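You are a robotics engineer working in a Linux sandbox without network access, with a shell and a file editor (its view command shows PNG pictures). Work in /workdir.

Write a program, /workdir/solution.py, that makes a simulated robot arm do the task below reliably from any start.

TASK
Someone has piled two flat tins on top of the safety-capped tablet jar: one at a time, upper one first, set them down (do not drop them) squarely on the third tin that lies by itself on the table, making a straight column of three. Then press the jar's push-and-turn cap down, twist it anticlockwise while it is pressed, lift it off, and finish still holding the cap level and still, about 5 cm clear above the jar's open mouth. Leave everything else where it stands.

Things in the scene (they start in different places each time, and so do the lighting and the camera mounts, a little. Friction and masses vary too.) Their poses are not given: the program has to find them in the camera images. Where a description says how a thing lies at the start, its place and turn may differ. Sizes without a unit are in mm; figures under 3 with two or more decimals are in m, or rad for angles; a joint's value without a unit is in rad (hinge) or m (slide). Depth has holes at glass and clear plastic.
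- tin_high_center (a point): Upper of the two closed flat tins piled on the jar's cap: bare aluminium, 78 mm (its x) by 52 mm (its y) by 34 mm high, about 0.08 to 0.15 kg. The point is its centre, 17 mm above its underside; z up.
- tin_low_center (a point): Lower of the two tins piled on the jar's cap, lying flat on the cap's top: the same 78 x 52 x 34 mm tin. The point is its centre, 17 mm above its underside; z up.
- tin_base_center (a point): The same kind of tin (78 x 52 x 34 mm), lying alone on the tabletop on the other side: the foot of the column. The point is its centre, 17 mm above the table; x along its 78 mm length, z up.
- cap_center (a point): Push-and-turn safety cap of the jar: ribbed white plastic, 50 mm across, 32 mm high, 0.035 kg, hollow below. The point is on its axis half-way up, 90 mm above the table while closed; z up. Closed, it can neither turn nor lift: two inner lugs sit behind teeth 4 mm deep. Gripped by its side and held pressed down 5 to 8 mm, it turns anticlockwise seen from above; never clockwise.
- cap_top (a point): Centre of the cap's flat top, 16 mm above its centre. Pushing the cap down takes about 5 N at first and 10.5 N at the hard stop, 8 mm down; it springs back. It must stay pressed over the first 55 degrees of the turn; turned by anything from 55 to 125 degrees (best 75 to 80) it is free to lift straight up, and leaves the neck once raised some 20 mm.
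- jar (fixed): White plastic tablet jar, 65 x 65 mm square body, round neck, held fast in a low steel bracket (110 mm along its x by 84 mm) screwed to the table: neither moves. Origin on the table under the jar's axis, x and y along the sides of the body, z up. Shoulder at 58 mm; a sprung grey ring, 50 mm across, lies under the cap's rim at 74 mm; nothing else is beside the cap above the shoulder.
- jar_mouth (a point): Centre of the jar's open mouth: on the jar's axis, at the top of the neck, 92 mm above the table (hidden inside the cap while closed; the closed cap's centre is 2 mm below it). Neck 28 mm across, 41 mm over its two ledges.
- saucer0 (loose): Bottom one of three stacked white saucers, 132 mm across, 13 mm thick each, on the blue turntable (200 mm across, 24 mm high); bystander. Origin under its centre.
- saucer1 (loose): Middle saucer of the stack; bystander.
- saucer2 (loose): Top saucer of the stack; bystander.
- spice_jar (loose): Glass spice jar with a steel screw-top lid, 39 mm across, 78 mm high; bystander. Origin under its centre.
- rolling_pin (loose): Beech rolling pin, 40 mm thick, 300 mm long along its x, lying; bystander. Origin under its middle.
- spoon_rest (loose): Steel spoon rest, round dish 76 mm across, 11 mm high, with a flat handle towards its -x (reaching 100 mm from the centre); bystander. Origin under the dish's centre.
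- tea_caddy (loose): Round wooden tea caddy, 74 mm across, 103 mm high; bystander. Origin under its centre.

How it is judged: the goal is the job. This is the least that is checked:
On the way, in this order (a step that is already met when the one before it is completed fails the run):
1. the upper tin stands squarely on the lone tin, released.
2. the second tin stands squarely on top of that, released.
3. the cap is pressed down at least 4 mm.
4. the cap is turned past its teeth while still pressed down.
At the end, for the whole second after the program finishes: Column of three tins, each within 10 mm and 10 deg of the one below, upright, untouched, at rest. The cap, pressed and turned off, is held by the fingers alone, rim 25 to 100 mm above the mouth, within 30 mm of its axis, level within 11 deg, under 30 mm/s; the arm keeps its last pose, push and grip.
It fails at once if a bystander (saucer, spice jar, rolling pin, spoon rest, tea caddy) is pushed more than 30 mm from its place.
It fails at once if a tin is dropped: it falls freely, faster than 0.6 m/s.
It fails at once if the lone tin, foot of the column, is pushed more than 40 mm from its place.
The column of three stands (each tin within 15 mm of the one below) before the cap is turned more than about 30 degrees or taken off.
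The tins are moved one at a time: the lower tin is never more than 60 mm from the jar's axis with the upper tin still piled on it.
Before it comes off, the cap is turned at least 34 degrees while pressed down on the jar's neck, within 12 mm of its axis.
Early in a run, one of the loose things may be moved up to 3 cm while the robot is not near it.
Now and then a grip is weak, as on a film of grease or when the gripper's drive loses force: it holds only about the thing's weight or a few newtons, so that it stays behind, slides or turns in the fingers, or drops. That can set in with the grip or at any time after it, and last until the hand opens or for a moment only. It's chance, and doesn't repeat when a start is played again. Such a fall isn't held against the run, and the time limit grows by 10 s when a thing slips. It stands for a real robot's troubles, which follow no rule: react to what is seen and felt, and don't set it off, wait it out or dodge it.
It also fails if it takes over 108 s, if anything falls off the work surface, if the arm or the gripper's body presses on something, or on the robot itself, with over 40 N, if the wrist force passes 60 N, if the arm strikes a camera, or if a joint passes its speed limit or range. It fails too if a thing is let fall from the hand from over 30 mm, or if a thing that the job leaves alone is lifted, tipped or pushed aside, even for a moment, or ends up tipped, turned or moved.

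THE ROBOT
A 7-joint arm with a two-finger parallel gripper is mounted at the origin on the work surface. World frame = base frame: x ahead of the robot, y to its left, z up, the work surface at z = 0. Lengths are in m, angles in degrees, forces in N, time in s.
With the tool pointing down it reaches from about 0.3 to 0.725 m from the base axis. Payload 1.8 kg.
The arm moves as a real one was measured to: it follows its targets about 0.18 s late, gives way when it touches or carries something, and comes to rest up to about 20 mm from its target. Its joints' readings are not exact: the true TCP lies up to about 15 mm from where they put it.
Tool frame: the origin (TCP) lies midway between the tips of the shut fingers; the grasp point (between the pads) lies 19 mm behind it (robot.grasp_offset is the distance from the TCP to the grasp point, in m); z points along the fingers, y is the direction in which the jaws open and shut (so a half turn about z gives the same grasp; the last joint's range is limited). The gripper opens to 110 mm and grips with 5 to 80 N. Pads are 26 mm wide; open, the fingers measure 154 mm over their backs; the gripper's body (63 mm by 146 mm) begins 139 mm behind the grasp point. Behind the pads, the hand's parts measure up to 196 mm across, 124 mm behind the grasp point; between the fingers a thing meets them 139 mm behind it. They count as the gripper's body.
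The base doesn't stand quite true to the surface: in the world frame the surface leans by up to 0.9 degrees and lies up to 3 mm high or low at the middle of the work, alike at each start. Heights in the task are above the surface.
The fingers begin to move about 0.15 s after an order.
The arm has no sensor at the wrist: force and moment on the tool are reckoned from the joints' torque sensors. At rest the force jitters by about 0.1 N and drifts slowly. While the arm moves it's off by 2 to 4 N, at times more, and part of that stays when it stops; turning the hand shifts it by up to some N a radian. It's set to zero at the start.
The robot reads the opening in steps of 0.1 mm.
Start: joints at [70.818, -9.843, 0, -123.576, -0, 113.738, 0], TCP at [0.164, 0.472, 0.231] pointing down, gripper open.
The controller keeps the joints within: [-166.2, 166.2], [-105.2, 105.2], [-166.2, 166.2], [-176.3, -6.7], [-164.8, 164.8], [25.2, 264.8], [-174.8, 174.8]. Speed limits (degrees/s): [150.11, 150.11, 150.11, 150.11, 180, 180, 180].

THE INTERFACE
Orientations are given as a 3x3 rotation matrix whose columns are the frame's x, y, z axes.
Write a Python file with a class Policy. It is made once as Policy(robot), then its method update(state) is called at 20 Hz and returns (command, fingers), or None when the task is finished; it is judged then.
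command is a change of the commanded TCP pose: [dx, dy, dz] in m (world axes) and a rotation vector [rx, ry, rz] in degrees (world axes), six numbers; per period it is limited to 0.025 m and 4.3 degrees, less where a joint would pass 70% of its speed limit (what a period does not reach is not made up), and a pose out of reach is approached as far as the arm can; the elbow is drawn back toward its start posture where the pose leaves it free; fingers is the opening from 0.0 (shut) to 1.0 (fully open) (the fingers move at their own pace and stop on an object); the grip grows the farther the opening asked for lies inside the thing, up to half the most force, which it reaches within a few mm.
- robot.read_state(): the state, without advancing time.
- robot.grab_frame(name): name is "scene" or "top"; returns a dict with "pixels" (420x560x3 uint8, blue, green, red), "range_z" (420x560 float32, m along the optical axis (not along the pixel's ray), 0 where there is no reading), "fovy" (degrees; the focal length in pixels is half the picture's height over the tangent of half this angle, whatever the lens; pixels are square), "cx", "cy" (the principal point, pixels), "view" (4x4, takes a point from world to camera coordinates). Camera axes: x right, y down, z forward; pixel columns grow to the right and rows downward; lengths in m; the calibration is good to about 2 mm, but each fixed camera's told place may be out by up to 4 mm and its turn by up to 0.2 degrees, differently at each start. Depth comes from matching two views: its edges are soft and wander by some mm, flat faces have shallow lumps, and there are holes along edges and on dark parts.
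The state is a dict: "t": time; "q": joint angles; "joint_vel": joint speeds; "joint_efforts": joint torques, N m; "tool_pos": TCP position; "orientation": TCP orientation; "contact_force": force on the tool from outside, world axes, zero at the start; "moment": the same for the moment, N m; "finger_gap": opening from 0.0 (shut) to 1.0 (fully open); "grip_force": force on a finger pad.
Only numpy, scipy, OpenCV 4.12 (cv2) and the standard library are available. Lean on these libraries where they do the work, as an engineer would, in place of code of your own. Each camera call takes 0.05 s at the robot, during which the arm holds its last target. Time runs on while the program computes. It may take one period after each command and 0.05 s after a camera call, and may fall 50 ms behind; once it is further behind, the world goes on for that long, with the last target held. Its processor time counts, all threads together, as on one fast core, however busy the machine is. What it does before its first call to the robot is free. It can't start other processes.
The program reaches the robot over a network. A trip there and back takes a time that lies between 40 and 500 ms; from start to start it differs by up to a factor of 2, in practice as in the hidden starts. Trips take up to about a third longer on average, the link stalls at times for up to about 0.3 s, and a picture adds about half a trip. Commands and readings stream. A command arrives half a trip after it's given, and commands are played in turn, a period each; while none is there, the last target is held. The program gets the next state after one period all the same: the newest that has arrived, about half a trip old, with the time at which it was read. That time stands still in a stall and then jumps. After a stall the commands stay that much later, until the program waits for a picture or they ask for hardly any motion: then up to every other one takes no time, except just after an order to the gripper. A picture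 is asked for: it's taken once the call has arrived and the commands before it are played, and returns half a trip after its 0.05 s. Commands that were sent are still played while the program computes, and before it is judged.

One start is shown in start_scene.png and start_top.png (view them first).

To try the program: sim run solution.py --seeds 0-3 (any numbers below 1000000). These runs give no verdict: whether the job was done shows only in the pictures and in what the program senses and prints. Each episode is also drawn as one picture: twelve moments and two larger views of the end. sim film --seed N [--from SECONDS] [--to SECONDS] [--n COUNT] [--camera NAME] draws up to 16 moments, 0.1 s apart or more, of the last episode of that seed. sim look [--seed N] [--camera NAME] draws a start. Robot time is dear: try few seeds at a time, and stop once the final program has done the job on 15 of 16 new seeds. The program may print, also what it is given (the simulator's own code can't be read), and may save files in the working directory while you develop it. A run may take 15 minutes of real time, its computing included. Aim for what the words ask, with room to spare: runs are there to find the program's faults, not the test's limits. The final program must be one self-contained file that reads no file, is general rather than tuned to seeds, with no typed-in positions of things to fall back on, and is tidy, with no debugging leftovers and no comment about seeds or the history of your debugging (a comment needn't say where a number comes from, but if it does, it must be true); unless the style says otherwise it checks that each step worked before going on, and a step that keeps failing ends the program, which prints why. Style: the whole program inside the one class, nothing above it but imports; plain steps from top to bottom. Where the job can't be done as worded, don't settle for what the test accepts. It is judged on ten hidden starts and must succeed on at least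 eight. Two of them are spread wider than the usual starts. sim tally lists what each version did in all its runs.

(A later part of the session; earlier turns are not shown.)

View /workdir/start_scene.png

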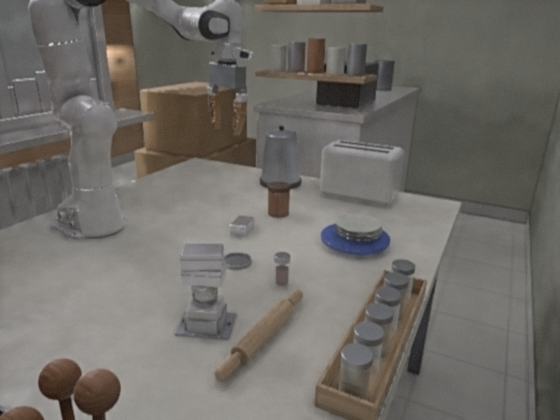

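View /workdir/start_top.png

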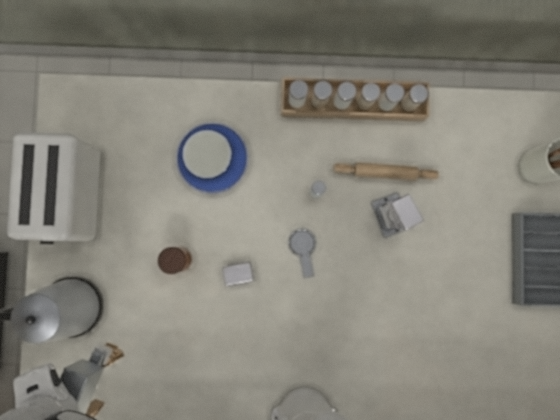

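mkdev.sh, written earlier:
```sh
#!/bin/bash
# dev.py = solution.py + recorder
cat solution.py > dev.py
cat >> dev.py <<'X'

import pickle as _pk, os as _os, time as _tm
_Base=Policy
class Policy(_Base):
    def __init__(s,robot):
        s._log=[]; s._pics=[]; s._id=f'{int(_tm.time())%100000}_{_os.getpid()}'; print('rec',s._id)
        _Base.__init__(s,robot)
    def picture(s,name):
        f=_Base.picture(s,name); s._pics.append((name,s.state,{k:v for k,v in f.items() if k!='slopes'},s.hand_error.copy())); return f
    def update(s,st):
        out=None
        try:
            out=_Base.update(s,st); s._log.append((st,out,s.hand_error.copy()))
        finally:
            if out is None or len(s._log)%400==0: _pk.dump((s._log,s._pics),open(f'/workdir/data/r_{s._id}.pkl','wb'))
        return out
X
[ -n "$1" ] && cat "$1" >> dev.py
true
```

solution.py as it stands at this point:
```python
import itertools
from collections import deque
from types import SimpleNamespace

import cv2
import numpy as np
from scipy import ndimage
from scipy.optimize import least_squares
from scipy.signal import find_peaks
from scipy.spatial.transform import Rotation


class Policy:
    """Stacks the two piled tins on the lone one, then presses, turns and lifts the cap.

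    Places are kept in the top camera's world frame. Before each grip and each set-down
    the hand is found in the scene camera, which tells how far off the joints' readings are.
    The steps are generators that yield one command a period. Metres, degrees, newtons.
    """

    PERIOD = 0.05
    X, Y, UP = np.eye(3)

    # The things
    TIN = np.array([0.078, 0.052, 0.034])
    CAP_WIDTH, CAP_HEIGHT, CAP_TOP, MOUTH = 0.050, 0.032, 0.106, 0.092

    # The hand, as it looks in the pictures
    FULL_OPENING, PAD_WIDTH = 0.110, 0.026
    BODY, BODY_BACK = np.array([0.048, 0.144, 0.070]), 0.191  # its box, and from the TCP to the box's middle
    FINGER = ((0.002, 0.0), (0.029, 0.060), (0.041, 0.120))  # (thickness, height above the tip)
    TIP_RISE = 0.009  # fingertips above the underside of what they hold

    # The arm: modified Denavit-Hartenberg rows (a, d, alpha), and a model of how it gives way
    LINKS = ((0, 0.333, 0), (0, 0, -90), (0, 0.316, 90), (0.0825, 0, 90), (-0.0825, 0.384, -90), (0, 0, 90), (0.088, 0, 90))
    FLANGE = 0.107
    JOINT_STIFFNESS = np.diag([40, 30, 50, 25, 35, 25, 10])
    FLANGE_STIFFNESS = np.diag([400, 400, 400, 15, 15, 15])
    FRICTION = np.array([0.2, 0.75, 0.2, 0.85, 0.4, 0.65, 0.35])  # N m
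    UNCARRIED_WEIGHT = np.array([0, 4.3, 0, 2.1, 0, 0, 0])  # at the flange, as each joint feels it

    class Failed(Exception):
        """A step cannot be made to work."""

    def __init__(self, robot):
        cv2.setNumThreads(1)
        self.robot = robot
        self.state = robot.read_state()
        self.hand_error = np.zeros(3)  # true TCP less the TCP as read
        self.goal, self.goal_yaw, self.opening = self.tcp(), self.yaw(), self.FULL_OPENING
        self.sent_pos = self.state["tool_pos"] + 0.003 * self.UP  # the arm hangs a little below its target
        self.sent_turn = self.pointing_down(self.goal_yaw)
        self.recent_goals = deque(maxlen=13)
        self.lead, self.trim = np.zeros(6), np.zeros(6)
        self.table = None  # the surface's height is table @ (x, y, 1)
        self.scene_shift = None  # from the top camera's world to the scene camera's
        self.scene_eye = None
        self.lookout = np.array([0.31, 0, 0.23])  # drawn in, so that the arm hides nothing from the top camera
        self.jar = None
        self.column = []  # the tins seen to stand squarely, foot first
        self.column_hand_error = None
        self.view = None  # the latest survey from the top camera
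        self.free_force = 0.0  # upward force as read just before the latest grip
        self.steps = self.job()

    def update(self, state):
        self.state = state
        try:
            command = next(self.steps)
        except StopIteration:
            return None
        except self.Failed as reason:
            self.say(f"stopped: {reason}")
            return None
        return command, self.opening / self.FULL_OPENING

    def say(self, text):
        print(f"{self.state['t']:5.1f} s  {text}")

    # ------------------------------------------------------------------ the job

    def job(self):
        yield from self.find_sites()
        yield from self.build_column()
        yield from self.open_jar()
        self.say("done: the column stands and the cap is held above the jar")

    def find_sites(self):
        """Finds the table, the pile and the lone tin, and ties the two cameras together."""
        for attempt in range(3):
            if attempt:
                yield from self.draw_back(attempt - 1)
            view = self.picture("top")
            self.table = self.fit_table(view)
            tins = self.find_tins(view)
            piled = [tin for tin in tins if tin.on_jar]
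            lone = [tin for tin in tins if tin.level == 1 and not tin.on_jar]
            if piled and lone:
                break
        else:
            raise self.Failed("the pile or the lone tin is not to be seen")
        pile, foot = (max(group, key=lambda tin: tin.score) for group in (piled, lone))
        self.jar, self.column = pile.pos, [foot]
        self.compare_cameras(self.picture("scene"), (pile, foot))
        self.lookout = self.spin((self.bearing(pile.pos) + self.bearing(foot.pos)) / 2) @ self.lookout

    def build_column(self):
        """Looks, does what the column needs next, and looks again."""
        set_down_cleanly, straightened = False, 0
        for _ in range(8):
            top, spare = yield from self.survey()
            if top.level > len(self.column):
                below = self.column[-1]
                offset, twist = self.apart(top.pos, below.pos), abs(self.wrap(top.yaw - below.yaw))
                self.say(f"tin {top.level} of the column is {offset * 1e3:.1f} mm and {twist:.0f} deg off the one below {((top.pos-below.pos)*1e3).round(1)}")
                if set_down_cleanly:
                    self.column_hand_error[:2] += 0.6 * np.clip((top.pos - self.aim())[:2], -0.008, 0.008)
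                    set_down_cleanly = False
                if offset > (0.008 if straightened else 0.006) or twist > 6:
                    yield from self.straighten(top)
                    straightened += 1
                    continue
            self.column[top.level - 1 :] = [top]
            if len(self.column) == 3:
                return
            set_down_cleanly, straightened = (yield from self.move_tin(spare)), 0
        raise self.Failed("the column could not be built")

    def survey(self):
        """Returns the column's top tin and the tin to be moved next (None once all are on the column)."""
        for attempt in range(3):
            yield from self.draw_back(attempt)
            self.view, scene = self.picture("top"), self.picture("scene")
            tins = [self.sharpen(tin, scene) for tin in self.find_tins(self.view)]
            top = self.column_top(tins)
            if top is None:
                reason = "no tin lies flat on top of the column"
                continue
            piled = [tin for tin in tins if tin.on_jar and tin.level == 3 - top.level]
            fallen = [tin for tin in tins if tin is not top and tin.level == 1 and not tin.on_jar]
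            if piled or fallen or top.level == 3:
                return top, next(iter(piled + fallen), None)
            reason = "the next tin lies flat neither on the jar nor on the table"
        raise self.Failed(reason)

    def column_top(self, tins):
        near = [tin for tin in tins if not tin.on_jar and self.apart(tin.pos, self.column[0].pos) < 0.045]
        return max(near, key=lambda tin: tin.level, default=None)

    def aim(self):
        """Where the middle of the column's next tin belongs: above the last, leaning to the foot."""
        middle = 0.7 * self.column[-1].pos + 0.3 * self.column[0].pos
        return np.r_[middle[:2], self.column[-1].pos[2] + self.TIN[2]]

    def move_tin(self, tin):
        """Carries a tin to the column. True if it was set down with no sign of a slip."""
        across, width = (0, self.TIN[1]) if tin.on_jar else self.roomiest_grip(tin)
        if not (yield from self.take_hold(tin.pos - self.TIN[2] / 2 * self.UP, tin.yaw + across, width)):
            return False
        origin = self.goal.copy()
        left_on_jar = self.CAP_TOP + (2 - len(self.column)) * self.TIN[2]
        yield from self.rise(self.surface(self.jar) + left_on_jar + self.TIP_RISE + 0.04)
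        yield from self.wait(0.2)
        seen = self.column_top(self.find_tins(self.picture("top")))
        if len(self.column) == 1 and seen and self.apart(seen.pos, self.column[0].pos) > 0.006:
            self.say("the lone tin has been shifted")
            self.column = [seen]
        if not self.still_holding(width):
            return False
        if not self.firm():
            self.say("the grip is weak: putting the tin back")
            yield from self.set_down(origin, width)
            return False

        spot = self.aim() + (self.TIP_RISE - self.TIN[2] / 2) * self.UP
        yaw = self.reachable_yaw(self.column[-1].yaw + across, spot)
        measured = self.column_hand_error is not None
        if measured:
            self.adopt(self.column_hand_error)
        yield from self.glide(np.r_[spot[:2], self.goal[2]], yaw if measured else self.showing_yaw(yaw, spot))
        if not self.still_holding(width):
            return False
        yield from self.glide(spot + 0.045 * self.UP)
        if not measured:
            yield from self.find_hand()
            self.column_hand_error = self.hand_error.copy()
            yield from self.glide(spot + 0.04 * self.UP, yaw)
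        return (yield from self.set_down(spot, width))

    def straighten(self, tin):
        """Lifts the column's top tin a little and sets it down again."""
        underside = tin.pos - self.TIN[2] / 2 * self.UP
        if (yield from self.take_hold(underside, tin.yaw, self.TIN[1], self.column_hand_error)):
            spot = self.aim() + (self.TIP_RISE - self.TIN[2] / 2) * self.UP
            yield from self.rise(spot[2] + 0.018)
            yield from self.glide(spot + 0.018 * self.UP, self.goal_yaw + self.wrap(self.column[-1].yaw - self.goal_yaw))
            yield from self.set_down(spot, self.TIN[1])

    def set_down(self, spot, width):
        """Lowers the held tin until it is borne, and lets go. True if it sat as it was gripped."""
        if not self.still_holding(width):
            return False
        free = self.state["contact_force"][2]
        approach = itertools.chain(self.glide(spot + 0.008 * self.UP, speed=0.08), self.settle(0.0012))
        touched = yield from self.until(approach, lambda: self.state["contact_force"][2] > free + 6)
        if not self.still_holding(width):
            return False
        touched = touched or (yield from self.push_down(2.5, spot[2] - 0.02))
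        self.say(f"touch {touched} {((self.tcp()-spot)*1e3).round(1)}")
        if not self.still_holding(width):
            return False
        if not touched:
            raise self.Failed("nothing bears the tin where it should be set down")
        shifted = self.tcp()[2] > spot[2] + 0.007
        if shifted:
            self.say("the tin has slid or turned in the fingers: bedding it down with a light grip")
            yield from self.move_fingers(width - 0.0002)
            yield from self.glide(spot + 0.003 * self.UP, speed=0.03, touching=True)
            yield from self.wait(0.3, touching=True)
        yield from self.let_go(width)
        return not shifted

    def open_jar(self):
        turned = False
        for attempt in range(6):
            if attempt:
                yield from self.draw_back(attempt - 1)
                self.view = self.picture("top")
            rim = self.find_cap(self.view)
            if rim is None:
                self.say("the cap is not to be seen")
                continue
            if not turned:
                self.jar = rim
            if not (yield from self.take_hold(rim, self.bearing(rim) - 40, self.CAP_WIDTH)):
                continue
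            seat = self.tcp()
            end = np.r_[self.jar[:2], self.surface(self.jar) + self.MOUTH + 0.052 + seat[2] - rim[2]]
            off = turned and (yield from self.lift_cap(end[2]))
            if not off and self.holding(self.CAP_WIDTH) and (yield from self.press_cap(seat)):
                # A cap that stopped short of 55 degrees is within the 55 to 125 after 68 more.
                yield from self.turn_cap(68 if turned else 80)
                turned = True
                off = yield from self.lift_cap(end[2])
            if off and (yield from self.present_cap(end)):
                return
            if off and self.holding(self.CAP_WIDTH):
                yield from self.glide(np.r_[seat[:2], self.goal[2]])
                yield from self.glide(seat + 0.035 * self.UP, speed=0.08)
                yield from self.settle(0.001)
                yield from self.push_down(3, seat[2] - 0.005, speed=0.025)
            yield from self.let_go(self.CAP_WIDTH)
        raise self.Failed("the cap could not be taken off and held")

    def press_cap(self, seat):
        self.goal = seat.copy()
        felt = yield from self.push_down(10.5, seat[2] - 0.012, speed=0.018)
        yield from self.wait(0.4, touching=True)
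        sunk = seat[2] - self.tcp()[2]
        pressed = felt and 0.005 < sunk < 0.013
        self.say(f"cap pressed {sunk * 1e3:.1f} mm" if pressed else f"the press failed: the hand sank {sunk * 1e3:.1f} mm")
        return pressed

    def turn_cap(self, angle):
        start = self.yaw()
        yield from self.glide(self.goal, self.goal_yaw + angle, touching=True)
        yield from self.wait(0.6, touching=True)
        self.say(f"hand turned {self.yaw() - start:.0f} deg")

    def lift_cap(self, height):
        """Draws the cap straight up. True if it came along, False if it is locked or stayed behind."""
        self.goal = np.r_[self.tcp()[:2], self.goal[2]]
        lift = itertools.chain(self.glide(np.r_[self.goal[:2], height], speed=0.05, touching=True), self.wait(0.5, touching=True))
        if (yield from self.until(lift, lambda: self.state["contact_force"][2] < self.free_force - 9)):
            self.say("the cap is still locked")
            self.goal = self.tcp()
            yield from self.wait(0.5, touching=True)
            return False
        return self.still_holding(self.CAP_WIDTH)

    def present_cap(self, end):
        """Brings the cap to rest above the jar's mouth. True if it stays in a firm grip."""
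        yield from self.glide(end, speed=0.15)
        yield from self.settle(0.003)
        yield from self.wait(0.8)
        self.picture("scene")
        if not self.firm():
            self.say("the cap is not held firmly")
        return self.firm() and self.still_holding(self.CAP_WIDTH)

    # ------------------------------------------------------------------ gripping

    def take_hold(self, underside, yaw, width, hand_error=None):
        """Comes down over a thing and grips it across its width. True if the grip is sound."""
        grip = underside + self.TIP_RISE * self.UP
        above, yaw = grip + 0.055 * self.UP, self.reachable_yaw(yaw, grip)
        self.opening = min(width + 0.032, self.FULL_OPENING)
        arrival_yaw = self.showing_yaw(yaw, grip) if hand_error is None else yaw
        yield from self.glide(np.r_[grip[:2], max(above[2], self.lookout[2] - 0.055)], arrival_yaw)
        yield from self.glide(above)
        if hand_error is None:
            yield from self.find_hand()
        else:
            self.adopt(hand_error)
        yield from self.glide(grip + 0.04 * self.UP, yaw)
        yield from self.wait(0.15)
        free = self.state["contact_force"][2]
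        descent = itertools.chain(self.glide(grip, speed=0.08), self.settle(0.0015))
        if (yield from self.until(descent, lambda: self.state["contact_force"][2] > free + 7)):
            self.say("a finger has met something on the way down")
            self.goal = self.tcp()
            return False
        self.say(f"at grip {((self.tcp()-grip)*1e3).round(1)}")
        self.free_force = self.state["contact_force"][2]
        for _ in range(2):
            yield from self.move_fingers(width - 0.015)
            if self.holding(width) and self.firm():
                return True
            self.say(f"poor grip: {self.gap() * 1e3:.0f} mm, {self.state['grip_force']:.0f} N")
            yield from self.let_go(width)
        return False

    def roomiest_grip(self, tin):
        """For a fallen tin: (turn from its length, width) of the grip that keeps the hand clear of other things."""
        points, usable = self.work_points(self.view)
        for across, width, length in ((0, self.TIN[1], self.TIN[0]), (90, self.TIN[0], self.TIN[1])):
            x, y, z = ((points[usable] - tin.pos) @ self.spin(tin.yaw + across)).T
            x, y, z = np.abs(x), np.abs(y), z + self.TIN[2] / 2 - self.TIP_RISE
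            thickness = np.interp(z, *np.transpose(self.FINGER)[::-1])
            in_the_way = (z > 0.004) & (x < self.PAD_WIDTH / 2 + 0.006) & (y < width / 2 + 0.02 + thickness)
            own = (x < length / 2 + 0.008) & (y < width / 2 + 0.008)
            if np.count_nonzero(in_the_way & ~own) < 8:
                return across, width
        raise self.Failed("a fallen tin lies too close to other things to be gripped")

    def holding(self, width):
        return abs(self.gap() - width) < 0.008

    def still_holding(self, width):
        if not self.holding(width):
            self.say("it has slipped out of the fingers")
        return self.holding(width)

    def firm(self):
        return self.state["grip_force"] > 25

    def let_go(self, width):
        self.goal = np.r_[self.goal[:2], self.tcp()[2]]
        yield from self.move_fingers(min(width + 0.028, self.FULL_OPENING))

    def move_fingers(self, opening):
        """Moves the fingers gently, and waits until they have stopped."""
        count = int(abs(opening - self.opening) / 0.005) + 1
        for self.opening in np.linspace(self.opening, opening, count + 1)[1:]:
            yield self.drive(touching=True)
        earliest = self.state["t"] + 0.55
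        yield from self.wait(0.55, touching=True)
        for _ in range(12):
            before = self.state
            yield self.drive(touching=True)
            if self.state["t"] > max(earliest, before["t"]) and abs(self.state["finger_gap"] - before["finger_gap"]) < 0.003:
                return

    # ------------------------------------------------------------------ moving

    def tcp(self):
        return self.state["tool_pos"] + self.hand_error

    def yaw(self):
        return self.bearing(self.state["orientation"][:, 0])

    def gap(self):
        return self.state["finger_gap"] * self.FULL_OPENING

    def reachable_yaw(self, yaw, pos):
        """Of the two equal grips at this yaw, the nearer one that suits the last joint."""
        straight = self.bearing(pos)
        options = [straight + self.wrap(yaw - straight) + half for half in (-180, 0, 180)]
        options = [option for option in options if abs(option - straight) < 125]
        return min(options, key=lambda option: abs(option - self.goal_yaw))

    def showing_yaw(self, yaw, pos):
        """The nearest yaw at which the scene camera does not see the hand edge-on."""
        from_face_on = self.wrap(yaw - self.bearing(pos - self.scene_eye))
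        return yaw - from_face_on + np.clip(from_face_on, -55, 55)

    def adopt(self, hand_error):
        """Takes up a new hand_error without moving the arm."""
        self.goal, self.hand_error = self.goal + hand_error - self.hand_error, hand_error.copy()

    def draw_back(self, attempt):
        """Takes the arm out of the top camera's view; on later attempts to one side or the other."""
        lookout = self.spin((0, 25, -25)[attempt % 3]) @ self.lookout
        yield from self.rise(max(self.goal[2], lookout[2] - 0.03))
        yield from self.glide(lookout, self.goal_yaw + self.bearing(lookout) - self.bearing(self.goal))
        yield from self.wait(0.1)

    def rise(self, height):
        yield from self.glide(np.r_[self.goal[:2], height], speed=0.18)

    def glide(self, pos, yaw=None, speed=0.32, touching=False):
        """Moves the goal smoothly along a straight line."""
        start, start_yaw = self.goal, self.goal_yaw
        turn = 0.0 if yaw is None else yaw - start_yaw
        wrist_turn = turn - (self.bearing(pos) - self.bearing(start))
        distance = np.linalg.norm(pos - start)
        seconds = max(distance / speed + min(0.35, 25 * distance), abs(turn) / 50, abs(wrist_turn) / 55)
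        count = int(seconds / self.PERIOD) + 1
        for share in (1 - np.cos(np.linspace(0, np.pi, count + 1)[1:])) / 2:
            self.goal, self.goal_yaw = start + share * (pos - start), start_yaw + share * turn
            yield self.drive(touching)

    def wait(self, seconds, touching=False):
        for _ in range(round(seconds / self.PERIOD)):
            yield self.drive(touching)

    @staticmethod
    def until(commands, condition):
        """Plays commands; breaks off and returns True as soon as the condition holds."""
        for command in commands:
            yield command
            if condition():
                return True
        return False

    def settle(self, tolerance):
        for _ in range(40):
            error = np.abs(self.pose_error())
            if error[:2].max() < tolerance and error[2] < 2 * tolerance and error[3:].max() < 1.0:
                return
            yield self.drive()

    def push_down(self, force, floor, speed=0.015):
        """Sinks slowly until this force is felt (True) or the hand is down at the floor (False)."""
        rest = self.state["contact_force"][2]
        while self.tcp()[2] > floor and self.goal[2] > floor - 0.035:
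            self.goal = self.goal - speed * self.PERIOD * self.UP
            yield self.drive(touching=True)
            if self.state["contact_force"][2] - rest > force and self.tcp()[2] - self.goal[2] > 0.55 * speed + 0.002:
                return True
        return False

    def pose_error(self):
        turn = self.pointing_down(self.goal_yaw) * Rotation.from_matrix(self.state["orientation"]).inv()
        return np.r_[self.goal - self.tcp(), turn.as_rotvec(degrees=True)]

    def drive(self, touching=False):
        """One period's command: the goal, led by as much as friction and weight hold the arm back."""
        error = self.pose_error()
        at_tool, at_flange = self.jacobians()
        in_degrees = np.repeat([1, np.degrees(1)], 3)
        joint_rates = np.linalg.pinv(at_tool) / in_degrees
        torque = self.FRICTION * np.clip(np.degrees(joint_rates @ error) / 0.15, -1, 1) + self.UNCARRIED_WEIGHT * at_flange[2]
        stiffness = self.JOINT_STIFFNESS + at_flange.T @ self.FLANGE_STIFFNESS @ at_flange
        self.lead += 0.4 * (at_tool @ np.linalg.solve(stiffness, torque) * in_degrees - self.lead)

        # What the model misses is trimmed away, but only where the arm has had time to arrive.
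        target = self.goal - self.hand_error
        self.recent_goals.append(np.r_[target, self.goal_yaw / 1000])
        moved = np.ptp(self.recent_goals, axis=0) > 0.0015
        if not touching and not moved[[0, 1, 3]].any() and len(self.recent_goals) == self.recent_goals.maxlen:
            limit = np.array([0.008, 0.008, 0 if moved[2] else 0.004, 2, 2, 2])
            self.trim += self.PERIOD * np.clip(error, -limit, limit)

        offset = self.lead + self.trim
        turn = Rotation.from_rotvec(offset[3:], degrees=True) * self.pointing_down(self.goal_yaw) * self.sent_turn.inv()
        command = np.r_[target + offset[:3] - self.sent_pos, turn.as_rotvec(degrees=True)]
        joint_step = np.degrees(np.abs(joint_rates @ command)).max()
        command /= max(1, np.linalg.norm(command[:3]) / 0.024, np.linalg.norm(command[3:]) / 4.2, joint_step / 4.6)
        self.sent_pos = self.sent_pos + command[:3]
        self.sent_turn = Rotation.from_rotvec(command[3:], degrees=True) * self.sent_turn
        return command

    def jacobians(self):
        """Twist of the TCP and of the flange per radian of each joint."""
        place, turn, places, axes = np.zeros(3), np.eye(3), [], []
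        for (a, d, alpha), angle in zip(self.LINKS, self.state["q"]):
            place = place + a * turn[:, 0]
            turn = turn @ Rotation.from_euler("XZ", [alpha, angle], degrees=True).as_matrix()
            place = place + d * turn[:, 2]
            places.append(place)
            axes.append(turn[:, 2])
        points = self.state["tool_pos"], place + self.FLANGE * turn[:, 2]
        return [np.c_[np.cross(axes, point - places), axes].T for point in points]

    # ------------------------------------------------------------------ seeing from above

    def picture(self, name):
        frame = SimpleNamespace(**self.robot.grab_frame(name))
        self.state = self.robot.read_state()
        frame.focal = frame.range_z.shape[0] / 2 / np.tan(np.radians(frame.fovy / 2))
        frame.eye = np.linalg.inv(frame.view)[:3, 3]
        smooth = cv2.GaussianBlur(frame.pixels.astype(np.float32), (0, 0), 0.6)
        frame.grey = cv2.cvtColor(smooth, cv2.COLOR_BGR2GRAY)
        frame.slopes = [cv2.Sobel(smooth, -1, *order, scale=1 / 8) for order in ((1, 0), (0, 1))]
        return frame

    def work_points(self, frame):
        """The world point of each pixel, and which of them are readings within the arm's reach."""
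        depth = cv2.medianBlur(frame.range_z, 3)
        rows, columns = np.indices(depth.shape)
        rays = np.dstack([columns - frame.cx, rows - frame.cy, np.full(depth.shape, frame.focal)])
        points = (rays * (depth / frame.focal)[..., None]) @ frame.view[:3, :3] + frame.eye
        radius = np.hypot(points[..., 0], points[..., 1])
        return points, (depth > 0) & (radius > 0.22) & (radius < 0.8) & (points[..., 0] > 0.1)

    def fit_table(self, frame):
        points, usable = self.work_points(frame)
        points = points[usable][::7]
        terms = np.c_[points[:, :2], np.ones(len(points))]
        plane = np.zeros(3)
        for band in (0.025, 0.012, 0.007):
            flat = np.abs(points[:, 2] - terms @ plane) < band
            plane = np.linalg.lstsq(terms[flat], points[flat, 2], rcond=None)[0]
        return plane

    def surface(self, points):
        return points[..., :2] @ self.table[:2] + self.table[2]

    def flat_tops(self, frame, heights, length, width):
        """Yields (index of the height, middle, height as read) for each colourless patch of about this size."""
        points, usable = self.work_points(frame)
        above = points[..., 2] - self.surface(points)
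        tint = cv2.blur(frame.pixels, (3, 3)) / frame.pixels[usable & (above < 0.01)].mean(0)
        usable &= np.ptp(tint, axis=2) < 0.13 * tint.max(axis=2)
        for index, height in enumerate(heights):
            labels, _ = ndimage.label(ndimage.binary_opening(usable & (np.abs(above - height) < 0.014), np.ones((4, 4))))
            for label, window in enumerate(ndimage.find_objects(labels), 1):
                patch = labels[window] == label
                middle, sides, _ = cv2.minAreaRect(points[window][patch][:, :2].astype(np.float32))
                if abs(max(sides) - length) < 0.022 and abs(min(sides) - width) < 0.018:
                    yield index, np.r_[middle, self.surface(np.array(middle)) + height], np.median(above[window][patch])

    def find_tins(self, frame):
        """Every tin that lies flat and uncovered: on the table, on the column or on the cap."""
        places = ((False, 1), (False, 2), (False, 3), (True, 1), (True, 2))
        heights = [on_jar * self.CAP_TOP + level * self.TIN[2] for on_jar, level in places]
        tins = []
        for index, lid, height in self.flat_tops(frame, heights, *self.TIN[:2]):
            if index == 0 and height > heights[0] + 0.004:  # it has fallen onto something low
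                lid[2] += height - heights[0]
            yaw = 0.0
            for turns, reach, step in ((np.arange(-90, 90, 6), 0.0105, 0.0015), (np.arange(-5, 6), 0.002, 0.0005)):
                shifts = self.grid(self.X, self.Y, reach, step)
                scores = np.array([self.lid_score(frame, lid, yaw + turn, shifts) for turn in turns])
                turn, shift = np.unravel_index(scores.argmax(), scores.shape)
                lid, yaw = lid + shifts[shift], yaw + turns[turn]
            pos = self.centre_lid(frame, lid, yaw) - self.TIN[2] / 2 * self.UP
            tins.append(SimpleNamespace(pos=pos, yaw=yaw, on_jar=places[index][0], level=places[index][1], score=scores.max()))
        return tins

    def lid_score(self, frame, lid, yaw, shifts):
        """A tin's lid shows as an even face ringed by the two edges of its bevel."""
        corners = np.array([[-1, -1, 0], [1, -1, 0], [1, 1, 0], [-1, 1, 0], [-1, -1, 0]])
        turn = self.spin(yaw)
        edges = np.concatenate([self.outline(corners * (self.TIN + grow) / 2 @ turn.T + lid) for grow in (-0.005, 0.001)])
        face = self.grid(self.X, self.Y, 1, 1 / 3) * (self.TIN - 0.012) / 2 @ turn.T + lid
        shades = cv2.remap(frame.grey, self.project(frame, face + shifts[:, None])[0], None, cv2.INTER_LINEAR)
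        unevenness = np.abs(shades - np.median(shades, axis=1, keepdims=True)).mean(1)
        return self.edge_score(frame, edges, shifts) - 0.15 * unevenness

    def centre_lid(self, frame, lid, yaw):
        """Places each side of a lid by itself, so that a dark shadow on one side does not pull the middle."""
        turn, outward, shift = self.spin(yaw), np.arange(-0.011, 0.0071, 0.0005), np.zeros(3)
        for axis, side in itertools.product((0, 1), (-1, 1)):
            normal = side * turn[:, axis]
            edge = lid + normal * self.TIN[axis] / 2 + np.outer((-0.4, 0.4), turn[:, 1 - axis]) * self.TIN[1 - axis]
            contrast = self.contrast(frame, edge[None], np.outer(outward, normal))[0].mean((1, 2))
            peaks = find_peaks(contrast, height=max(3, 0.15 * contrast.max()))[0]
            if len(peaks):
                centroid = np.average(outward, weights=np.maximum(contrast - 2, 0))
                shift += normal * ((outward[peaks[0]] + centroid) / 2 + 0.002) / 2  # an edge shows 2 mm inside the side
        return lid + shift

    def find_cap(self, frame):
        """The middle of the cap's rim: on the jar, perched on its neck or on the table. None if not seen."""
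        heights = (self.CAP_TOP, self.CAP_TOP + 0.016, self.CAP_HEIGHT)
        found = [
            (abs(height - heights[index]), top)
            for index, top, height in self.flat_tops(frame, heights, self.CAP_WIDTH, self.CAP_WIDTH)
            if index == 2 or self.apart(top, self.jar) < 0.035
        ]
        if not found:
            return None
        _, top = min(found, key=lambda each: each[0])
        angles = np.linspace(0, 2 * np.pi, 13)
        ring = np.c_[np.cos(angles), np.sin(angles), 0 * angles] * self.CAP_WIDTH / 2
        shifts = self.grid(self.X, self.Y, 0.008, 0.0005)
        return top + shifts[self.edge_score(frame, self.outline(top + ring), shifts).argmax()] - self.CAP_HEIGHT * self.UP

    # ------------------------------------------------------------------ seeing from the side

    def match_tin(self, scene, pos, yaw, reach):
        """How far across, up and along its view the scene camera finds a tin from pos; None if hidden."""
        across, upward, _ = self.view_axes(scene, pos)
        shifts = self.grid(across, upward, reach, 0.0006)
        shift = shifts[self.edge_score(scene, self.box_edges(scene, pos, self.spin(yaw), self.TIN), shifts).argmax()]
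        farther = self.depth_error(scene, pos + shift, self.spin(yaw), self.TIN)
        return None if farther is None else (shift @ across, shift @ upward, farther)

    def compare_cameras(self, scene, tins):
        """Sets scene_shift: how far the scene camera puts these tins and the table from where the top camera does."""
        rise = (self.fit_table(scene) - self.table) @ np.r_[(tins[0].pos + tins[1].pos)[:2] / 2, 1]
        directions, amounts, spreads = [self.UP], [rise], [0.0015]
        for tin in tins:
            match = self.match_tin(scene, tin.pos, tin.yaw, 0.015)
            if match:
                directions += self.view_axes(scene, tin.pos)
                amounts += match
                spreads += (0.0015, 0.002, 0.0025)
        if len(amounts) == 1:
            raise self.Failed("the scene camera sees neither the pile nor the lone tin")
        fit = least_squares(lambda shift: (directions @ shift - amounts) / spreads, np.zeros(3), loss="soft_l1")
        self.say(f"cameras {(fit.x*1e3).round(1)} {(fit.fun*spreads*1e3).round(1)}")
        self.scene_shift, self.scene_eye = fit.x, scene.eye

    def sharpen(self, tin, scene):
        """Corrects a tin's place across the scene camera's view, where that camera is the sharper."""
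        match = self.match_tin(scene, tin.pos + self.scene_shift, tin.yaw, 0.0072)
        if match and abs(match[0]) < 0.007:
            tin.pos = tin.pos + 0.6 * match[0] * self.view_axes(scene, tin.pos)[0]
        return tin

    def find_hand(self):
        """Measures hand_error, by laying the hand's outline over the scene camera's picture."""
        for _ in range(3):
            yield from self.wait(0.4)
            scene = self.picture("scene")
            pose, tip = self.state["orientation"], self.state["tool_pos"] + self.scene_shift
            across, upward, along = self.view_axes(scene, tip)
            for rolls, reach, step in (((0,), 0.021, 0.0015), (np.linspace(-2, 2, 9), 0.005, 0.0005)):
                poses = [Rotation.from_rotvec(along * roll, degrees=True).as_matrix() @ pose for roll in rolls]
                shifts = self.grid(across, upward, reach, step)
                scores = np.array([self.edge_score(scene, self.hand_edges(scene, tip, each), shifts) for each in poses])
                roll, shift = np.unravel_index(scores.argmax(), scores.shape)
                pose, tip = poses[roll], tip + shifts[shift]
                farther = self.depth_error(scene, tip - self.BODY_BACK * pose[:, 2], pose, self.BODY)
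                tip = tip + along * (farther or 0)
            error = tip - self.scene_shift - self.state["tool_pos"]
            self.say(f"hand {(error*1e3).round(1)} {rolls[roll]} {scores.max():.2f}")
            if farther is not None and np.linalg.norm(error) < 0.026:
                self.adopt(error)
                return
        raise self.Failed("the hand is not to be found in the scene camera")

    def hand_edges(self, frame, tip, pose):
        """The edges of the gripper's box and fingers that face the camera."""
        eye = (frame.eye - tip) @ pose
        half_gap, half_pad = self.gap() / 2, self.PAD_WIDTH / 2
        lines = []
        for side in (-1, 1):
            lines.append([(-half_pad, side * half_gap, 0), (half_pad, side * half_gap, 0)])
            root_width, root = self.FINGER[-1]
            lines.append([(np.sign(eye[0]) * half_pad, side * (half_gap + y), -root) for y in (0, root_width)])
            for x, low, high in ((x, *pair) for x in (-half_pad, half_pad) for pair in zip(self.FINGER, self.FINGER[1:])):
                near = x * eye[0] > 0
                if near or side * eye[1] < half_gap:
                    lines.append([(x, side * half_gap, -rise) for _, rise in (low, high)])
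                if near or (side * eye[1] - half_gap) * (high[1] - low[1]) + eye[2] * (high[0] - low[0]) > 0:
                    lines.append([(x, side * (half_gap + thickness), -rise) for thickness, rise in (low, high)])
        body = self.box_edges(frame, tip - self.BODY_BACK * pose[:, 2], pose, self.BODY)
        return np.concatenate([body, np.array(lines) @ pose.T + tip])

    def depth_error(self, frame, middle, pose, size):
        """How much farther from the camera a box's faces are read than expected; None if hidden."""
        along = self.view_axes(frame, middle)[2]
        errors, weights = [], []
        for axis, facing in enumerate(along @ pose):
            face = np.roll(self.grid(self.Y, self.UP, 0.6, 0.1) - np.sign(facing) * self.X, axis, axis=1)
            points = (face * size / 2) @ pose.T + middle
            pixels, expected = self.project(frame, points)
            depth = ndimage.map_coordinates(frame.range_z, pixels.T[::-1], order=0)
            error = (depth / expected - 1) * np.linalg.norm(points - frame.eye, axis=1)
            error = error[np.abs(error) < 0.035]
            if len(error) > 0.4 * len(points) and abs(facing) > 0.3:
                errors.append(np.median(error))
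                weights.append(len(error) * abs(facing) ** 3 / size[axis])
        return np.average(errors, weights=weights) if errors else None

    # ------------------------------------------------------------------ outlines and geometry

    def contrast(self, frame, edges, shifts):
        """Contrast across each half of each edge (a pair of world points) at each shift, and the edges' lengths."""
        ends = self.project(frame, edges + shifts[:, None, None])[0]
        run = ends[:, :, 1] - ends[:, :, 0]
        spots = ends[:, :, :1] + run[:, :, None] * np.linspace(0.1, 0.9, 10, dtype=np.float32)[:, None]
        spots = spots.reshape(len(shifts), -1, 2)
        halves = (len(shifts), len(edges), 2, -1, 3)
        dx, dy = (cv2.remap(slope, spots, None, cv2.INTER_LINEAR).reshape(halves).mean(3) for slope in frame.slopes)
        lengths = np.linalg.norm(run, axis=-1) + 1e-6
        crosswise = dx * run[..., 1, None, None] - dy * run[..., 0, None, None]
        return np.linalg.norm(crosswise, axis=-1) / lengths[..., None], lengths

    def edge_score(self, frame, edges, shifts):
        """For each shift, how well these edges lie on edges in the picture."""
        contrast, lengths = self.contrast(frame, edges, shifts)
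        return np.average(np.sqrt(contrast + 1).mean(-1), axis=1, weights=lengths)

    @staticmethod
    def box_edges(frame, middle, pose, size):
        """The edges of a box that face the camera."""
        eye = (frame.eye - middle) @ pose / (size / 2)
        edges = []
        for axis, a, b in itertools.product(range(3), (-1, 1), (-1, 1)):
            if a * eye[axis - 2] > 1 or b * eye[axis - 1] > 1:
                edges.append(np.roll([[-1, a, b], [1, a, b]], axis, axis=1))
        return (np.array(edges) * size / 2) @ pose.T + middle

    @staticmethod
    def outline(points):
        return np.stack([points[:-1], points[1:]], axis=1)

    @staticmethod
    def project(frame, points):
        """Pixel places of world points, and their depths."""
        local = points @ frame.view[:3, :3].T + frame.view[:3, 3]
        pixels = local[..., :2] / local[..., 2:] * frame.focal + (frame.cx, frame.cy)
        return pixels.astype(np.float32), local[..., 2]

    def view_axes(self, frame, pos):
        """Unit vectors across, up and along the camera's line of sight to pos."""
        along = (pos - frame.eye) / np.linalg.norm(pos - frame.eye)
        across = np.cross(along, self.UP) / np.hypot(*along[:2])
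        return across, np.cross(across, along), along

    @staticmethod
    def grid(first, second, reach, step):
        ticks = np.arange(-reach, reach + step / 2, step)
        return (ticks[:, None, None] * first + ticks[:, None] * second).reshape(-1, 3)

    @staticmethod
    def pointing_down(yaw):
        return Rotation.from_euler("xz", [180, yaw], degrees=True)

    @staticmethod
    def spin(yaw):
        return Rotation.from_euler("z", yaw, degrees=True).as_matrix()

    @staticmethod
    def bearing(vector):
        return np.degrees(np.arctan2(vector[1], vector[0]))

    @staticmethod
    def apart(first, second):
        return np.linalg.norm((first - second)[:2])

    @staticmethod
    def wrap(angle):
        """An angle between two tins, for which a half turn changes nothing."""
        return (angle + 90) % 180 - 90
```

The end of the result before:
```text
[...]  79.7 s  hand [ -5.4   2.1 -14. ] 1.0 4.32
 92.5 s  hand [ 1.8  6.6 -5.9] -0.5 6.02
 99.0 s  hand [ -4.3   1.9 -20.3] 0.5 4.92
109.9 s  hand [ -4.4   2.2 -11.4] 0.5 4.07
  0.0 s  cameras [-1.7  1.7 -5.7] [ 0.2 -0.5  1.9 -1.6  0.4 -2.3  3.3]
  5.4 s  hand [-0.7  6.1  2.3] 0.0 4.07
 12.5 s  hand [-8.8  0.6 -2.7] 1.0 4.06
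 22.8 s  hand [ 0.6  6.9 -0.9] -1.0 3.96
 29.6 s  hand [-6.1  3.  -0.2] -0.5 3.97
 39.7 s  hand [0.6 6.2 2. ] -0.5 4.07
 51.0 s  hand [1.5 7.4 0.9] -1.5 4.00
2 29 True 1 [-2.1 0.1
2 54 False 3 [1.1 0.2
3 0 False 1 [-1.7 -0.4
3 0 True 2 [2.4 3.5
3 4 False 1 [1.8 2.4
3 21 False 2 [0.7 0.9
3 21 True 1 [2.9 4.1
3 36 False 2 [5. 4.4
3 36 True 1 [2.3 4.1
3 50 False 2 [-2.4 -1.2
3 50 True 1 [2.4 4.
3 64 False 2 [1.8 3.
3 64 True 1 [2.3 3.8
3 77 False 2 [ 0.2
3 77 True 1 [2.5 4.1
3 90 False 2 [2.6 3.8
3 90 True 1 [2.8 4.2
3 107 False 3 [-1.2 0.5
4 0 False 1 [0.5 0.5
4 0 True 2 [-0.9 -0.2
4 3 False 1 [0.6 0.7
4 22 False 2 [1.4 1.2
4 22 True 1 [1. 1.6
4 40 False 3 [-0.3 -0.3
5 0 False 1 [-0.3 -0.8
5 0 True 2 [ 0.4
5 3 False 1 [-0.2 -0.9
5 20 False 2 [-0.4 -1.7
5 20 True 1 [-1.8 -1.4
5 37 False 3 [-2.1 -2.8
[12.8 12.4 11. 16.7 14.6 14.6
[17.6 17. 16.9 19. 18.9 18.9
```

```bash
cd /workdir; python3 - <<'E'
s=open('solution.py').read()
def rep(a,b):
    global s
    assert s.count(a)==1,(a,s.count(a)); s=s.replace(a,b)
rep("""        seen = self.column_top(self.find_tins(self.picture("top")))
        if len(self.column) == 1 and seen and self.apart(seen.pos, self.column[0].pos) > 0.006:
            self.say("the lone tin has been shifted")
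            self.column = [seen]
""","""        view = self.picture("top")
        if len(self.column) == 1:  # the lone tin may have been shifted meanwhile
            seen = self.column_top(self.find_tins(view))
            if seen and self.apart(seen.pos, self.column[0].pos) > 0.004:
                self.column = [self.sharpen(seen, self.picture("scene"))]
""")
rep("-55, 55","-50, 50")
open('solution.py','w').write(s)
E
./mkdev.sh; sim run dev.py --seeds 5-8
```

```text
seed 5: ran (68.65 s, 1.97 s of it while the program computed)
  peaks (forces smoothed over 0.04 s; joint_speed as a share of its limit): {'wrist_N': 22.41, 'joint_speed': 0.43}
  printed:
    rec 26035_13702
      1.0 s  cameras [-0.7 -3.8  5.2] [-0.2 -2.3 -0.1 -0.5  1.9  0.7  1. ]
      6.2 s  hand [ 1.2  7.3 -7.2] -0.5 6.10
      8.0 s  at grip [-1.1  0.4  2. ]
     13.7 s  hand [-6.2 -1.  -6.9] 1.0 4.74
     17.1 s  touch True [ 0.7 -0.4  0.2]
     21.6 s  tin 2 of the column is 12.2 mm and 4 deg off the one below [ 4.3 11.4 33.9]
     25.9 s  at grip [-1.3  0.7  1.7]
     31.1 s  touch True [ 1.7 -0.5  2.4]
     35.5 s  tin 2 of the column is 4.3 mm and 2 deg off the one below [-1.1  4.1 34. ]
     38.2 s  hand [ 1.6  6.9 -4.9] -0.5 5.99
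     40.5 s  at grip [-0.9  0.9  0.1]
     47.5 s  touch True [ 0.7 -1.7 -0.4]
     51.7 s  tin 3 of the column is 3.9 mm and 0 deg off the one below [ 2.2  3.2 33.9]
     54.8 s  hand [ 1.8  6.5 -7.1] -0.5 6.94
     56.8 s  at grip [-1.5  1.   2.6]
     60.1 s  cap pressed 8.4 mm
     62.4 s  hand turned 79 deg
     67.2 s  done: the column stands and the cap is held above the jar
seed 6: ran (70.02 s, 2.02 s of it while the program computed)
  peaks (forces smoothed over 0.04 s; joint_speed as a share of its limit): {'wrist_N': 20.59, 'joint_speed': 0.48}
  printed:
    rec 26035_13706
      0.8 s  cameras [ 1.8 -0.2 -1.5] [ 0.9 -0.3 -4.7  0.5  0.3  0.6  0. ]
      5.9 s  hand [-9.4 -0.3  1.8] 1.5 4.84
      7.8 s  at grip [-0.6 -0.8  1.3]
     13.1 s  hand [-3.9  1.7  0.8] 0.5 4.45
     17.1 s  touch True [ 1.6  0.3 -0.7]
     21.6 s  tin 2 of the column is 7.5 mm and 1 deg off the one below [ 1.2  7.4 33.9]
     26.1 s  at grip [-1.1 -0.3  2.2]
     30.4 s  touch True [ 1.3 -0.3  3.1]
     34.7 s  tin 2 of the column is 2.9 mm and 1 deg off the one below [ 0.5  2.9 33.9]
     37.6 s  hand [-8.5 -3.1  2.2] 1.5 4.64
     39.4 s  at grip [-1.  -0.2  2. ]
     46.7 s  touch True [1.1 1.3 0.6]
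     51.2 s  tin 3 of the column is 3.5 mm and 1 deg off the one below [-1.   3.4 34. ]
     54.1 s  hand [-9.7 -0.9  1.7] 1.5 4.56
     56.0 s  at grip [-1.5 -1.1  1.9]
     57.1 s  poor grip: 49 mm, 1 N
     61.4 s  cap pressed 8.5 mm
     63.6 s  hand turned 79 deg
     68.5 s  done: the column stands and the cap is held above the jar
seed 7: ran (65.83 s, 1.94 s of it while the program computed)
  peaks (forces smoothed over 0.04 s; joint_speed as a share of its limit): {'wrist_N': 19.71, 'joint_speed': 0.44}
  printed:
    rec 26035_13707
      0.8 s  cameras [ 0.3  2.2 -1.5] [-0.4  1.5  4.1  1.  -1.2 -1.7 -2.4]
      5.8 s  hand [-0.9  1.4  0.4] 0.5 4.19
      7.7 s  at grip [-1.   0.4  2. ]
     12.8 s  hand [-5.8 -3.  -2.6] 0.5 3.38
     15.6 s  touch True [ 0.2 -0.8 -2.6]
     19.9 s  tin 2 of the column is 5.0 mm and 0 deg off the one below [ 3.7  3.3 34. ]
     22.2 s  hand [-0.7  1.   0. ] 0.0 4.36
     24.5 s  at grip [-1.3  0.4  0.1]
     25.6 s  poor grip: 51 mm, 7 N
     33.4 s  touch True [ 1.6 -0.9 -0.2]
     37.5 s  tin 3 of the column is 0.8 mm and 1 deg off the one below [ 0.   0.8 34. ]
     40.0 s  hand [-1.6  2.3 -0.2] -0.5 4.41
     42.3 s  at grip [-1.5  0.4  0.5]
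     46.1 s  the press failed: the hand sank 24.2 mm
     52.2 s  hand [-1.4  2.9 -0.4] -0.5 4.52
     54.1 s  at grip [-1.2  0.3  0.8]
     57.3 s  cap pressed 8.5 mm
     59.5 s  hand turned 79 deg
     64.4 s  done: the column stands and the cap is held above the jar
seed 8: ran (72.45 s, 1.97 s of it while the program computed)
  peaks (forces smoothed over 0.04 s; joint_speed as a share of its limit): {'wrist_N': 21.18, 'joint_speed': 0.49}
  printed:
    rec 26035_13705
      0.9 s  cameras [ 1.7  0.9 -7.8] [ 0.3 -0.5 -3.3 -1.4  0.6  1.7  0.7]
      6.3 s  hand [-2.4  0.   1.7] 0.5 3.30
      8.3 s  at grip [-0.2 -0.3  2.9]
     14.7 s  hand [ 2.   5.2 -0.4] -0.5 4.31
     18.2 s  touch True [ 0.2 -1.2  0.4]
     23.0 s  tin 2 of the column is 9.0 mm and 0 deg off the one below [-2.8  8.5 33.9]
     27.5 s  at grip [-1.5 -0.   1.2]
     32.0 s  touch True [ 1.8 -0.1  1.9]
     36.7 s  tin 2 of the column is 4.4 mm and 2 deg off the one below [-2.   3.9 34. ]
     40.3 s  hand [-3.   0.9  1.8] 0.5 3.78
     42.8 s  at grip [-0.4 -1.4 -0. ]
     50.8 s  touch True [0.6 0.4 2.3]
     55.5 s  tin 3 of the column is 3.4 mm and 0 deg off the one below [ 2.3  2.5 34. ]
     59.5 s  hand [-3.9  0.4 -0.9] 1.0 3.99
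     61.6 s  at grip [-0.8 -1.4  0.5]
     64.6 s  cap pressed 8.3 mm
     66.8 s  hand turned 79 deg
     71.0 s  done: the column stands and the cap is held above the jar
seed 5 drawn, picture: /workdir/pics/film_18_5.png
seed 6 drawn, picture: /workdir/pics/film_18_6.png
seed 7 drawn, picture: /workdir/pics/film_18_7.png
seed 8 drawn, picture: /workdir/pics/film_18_8.png
4 run
```

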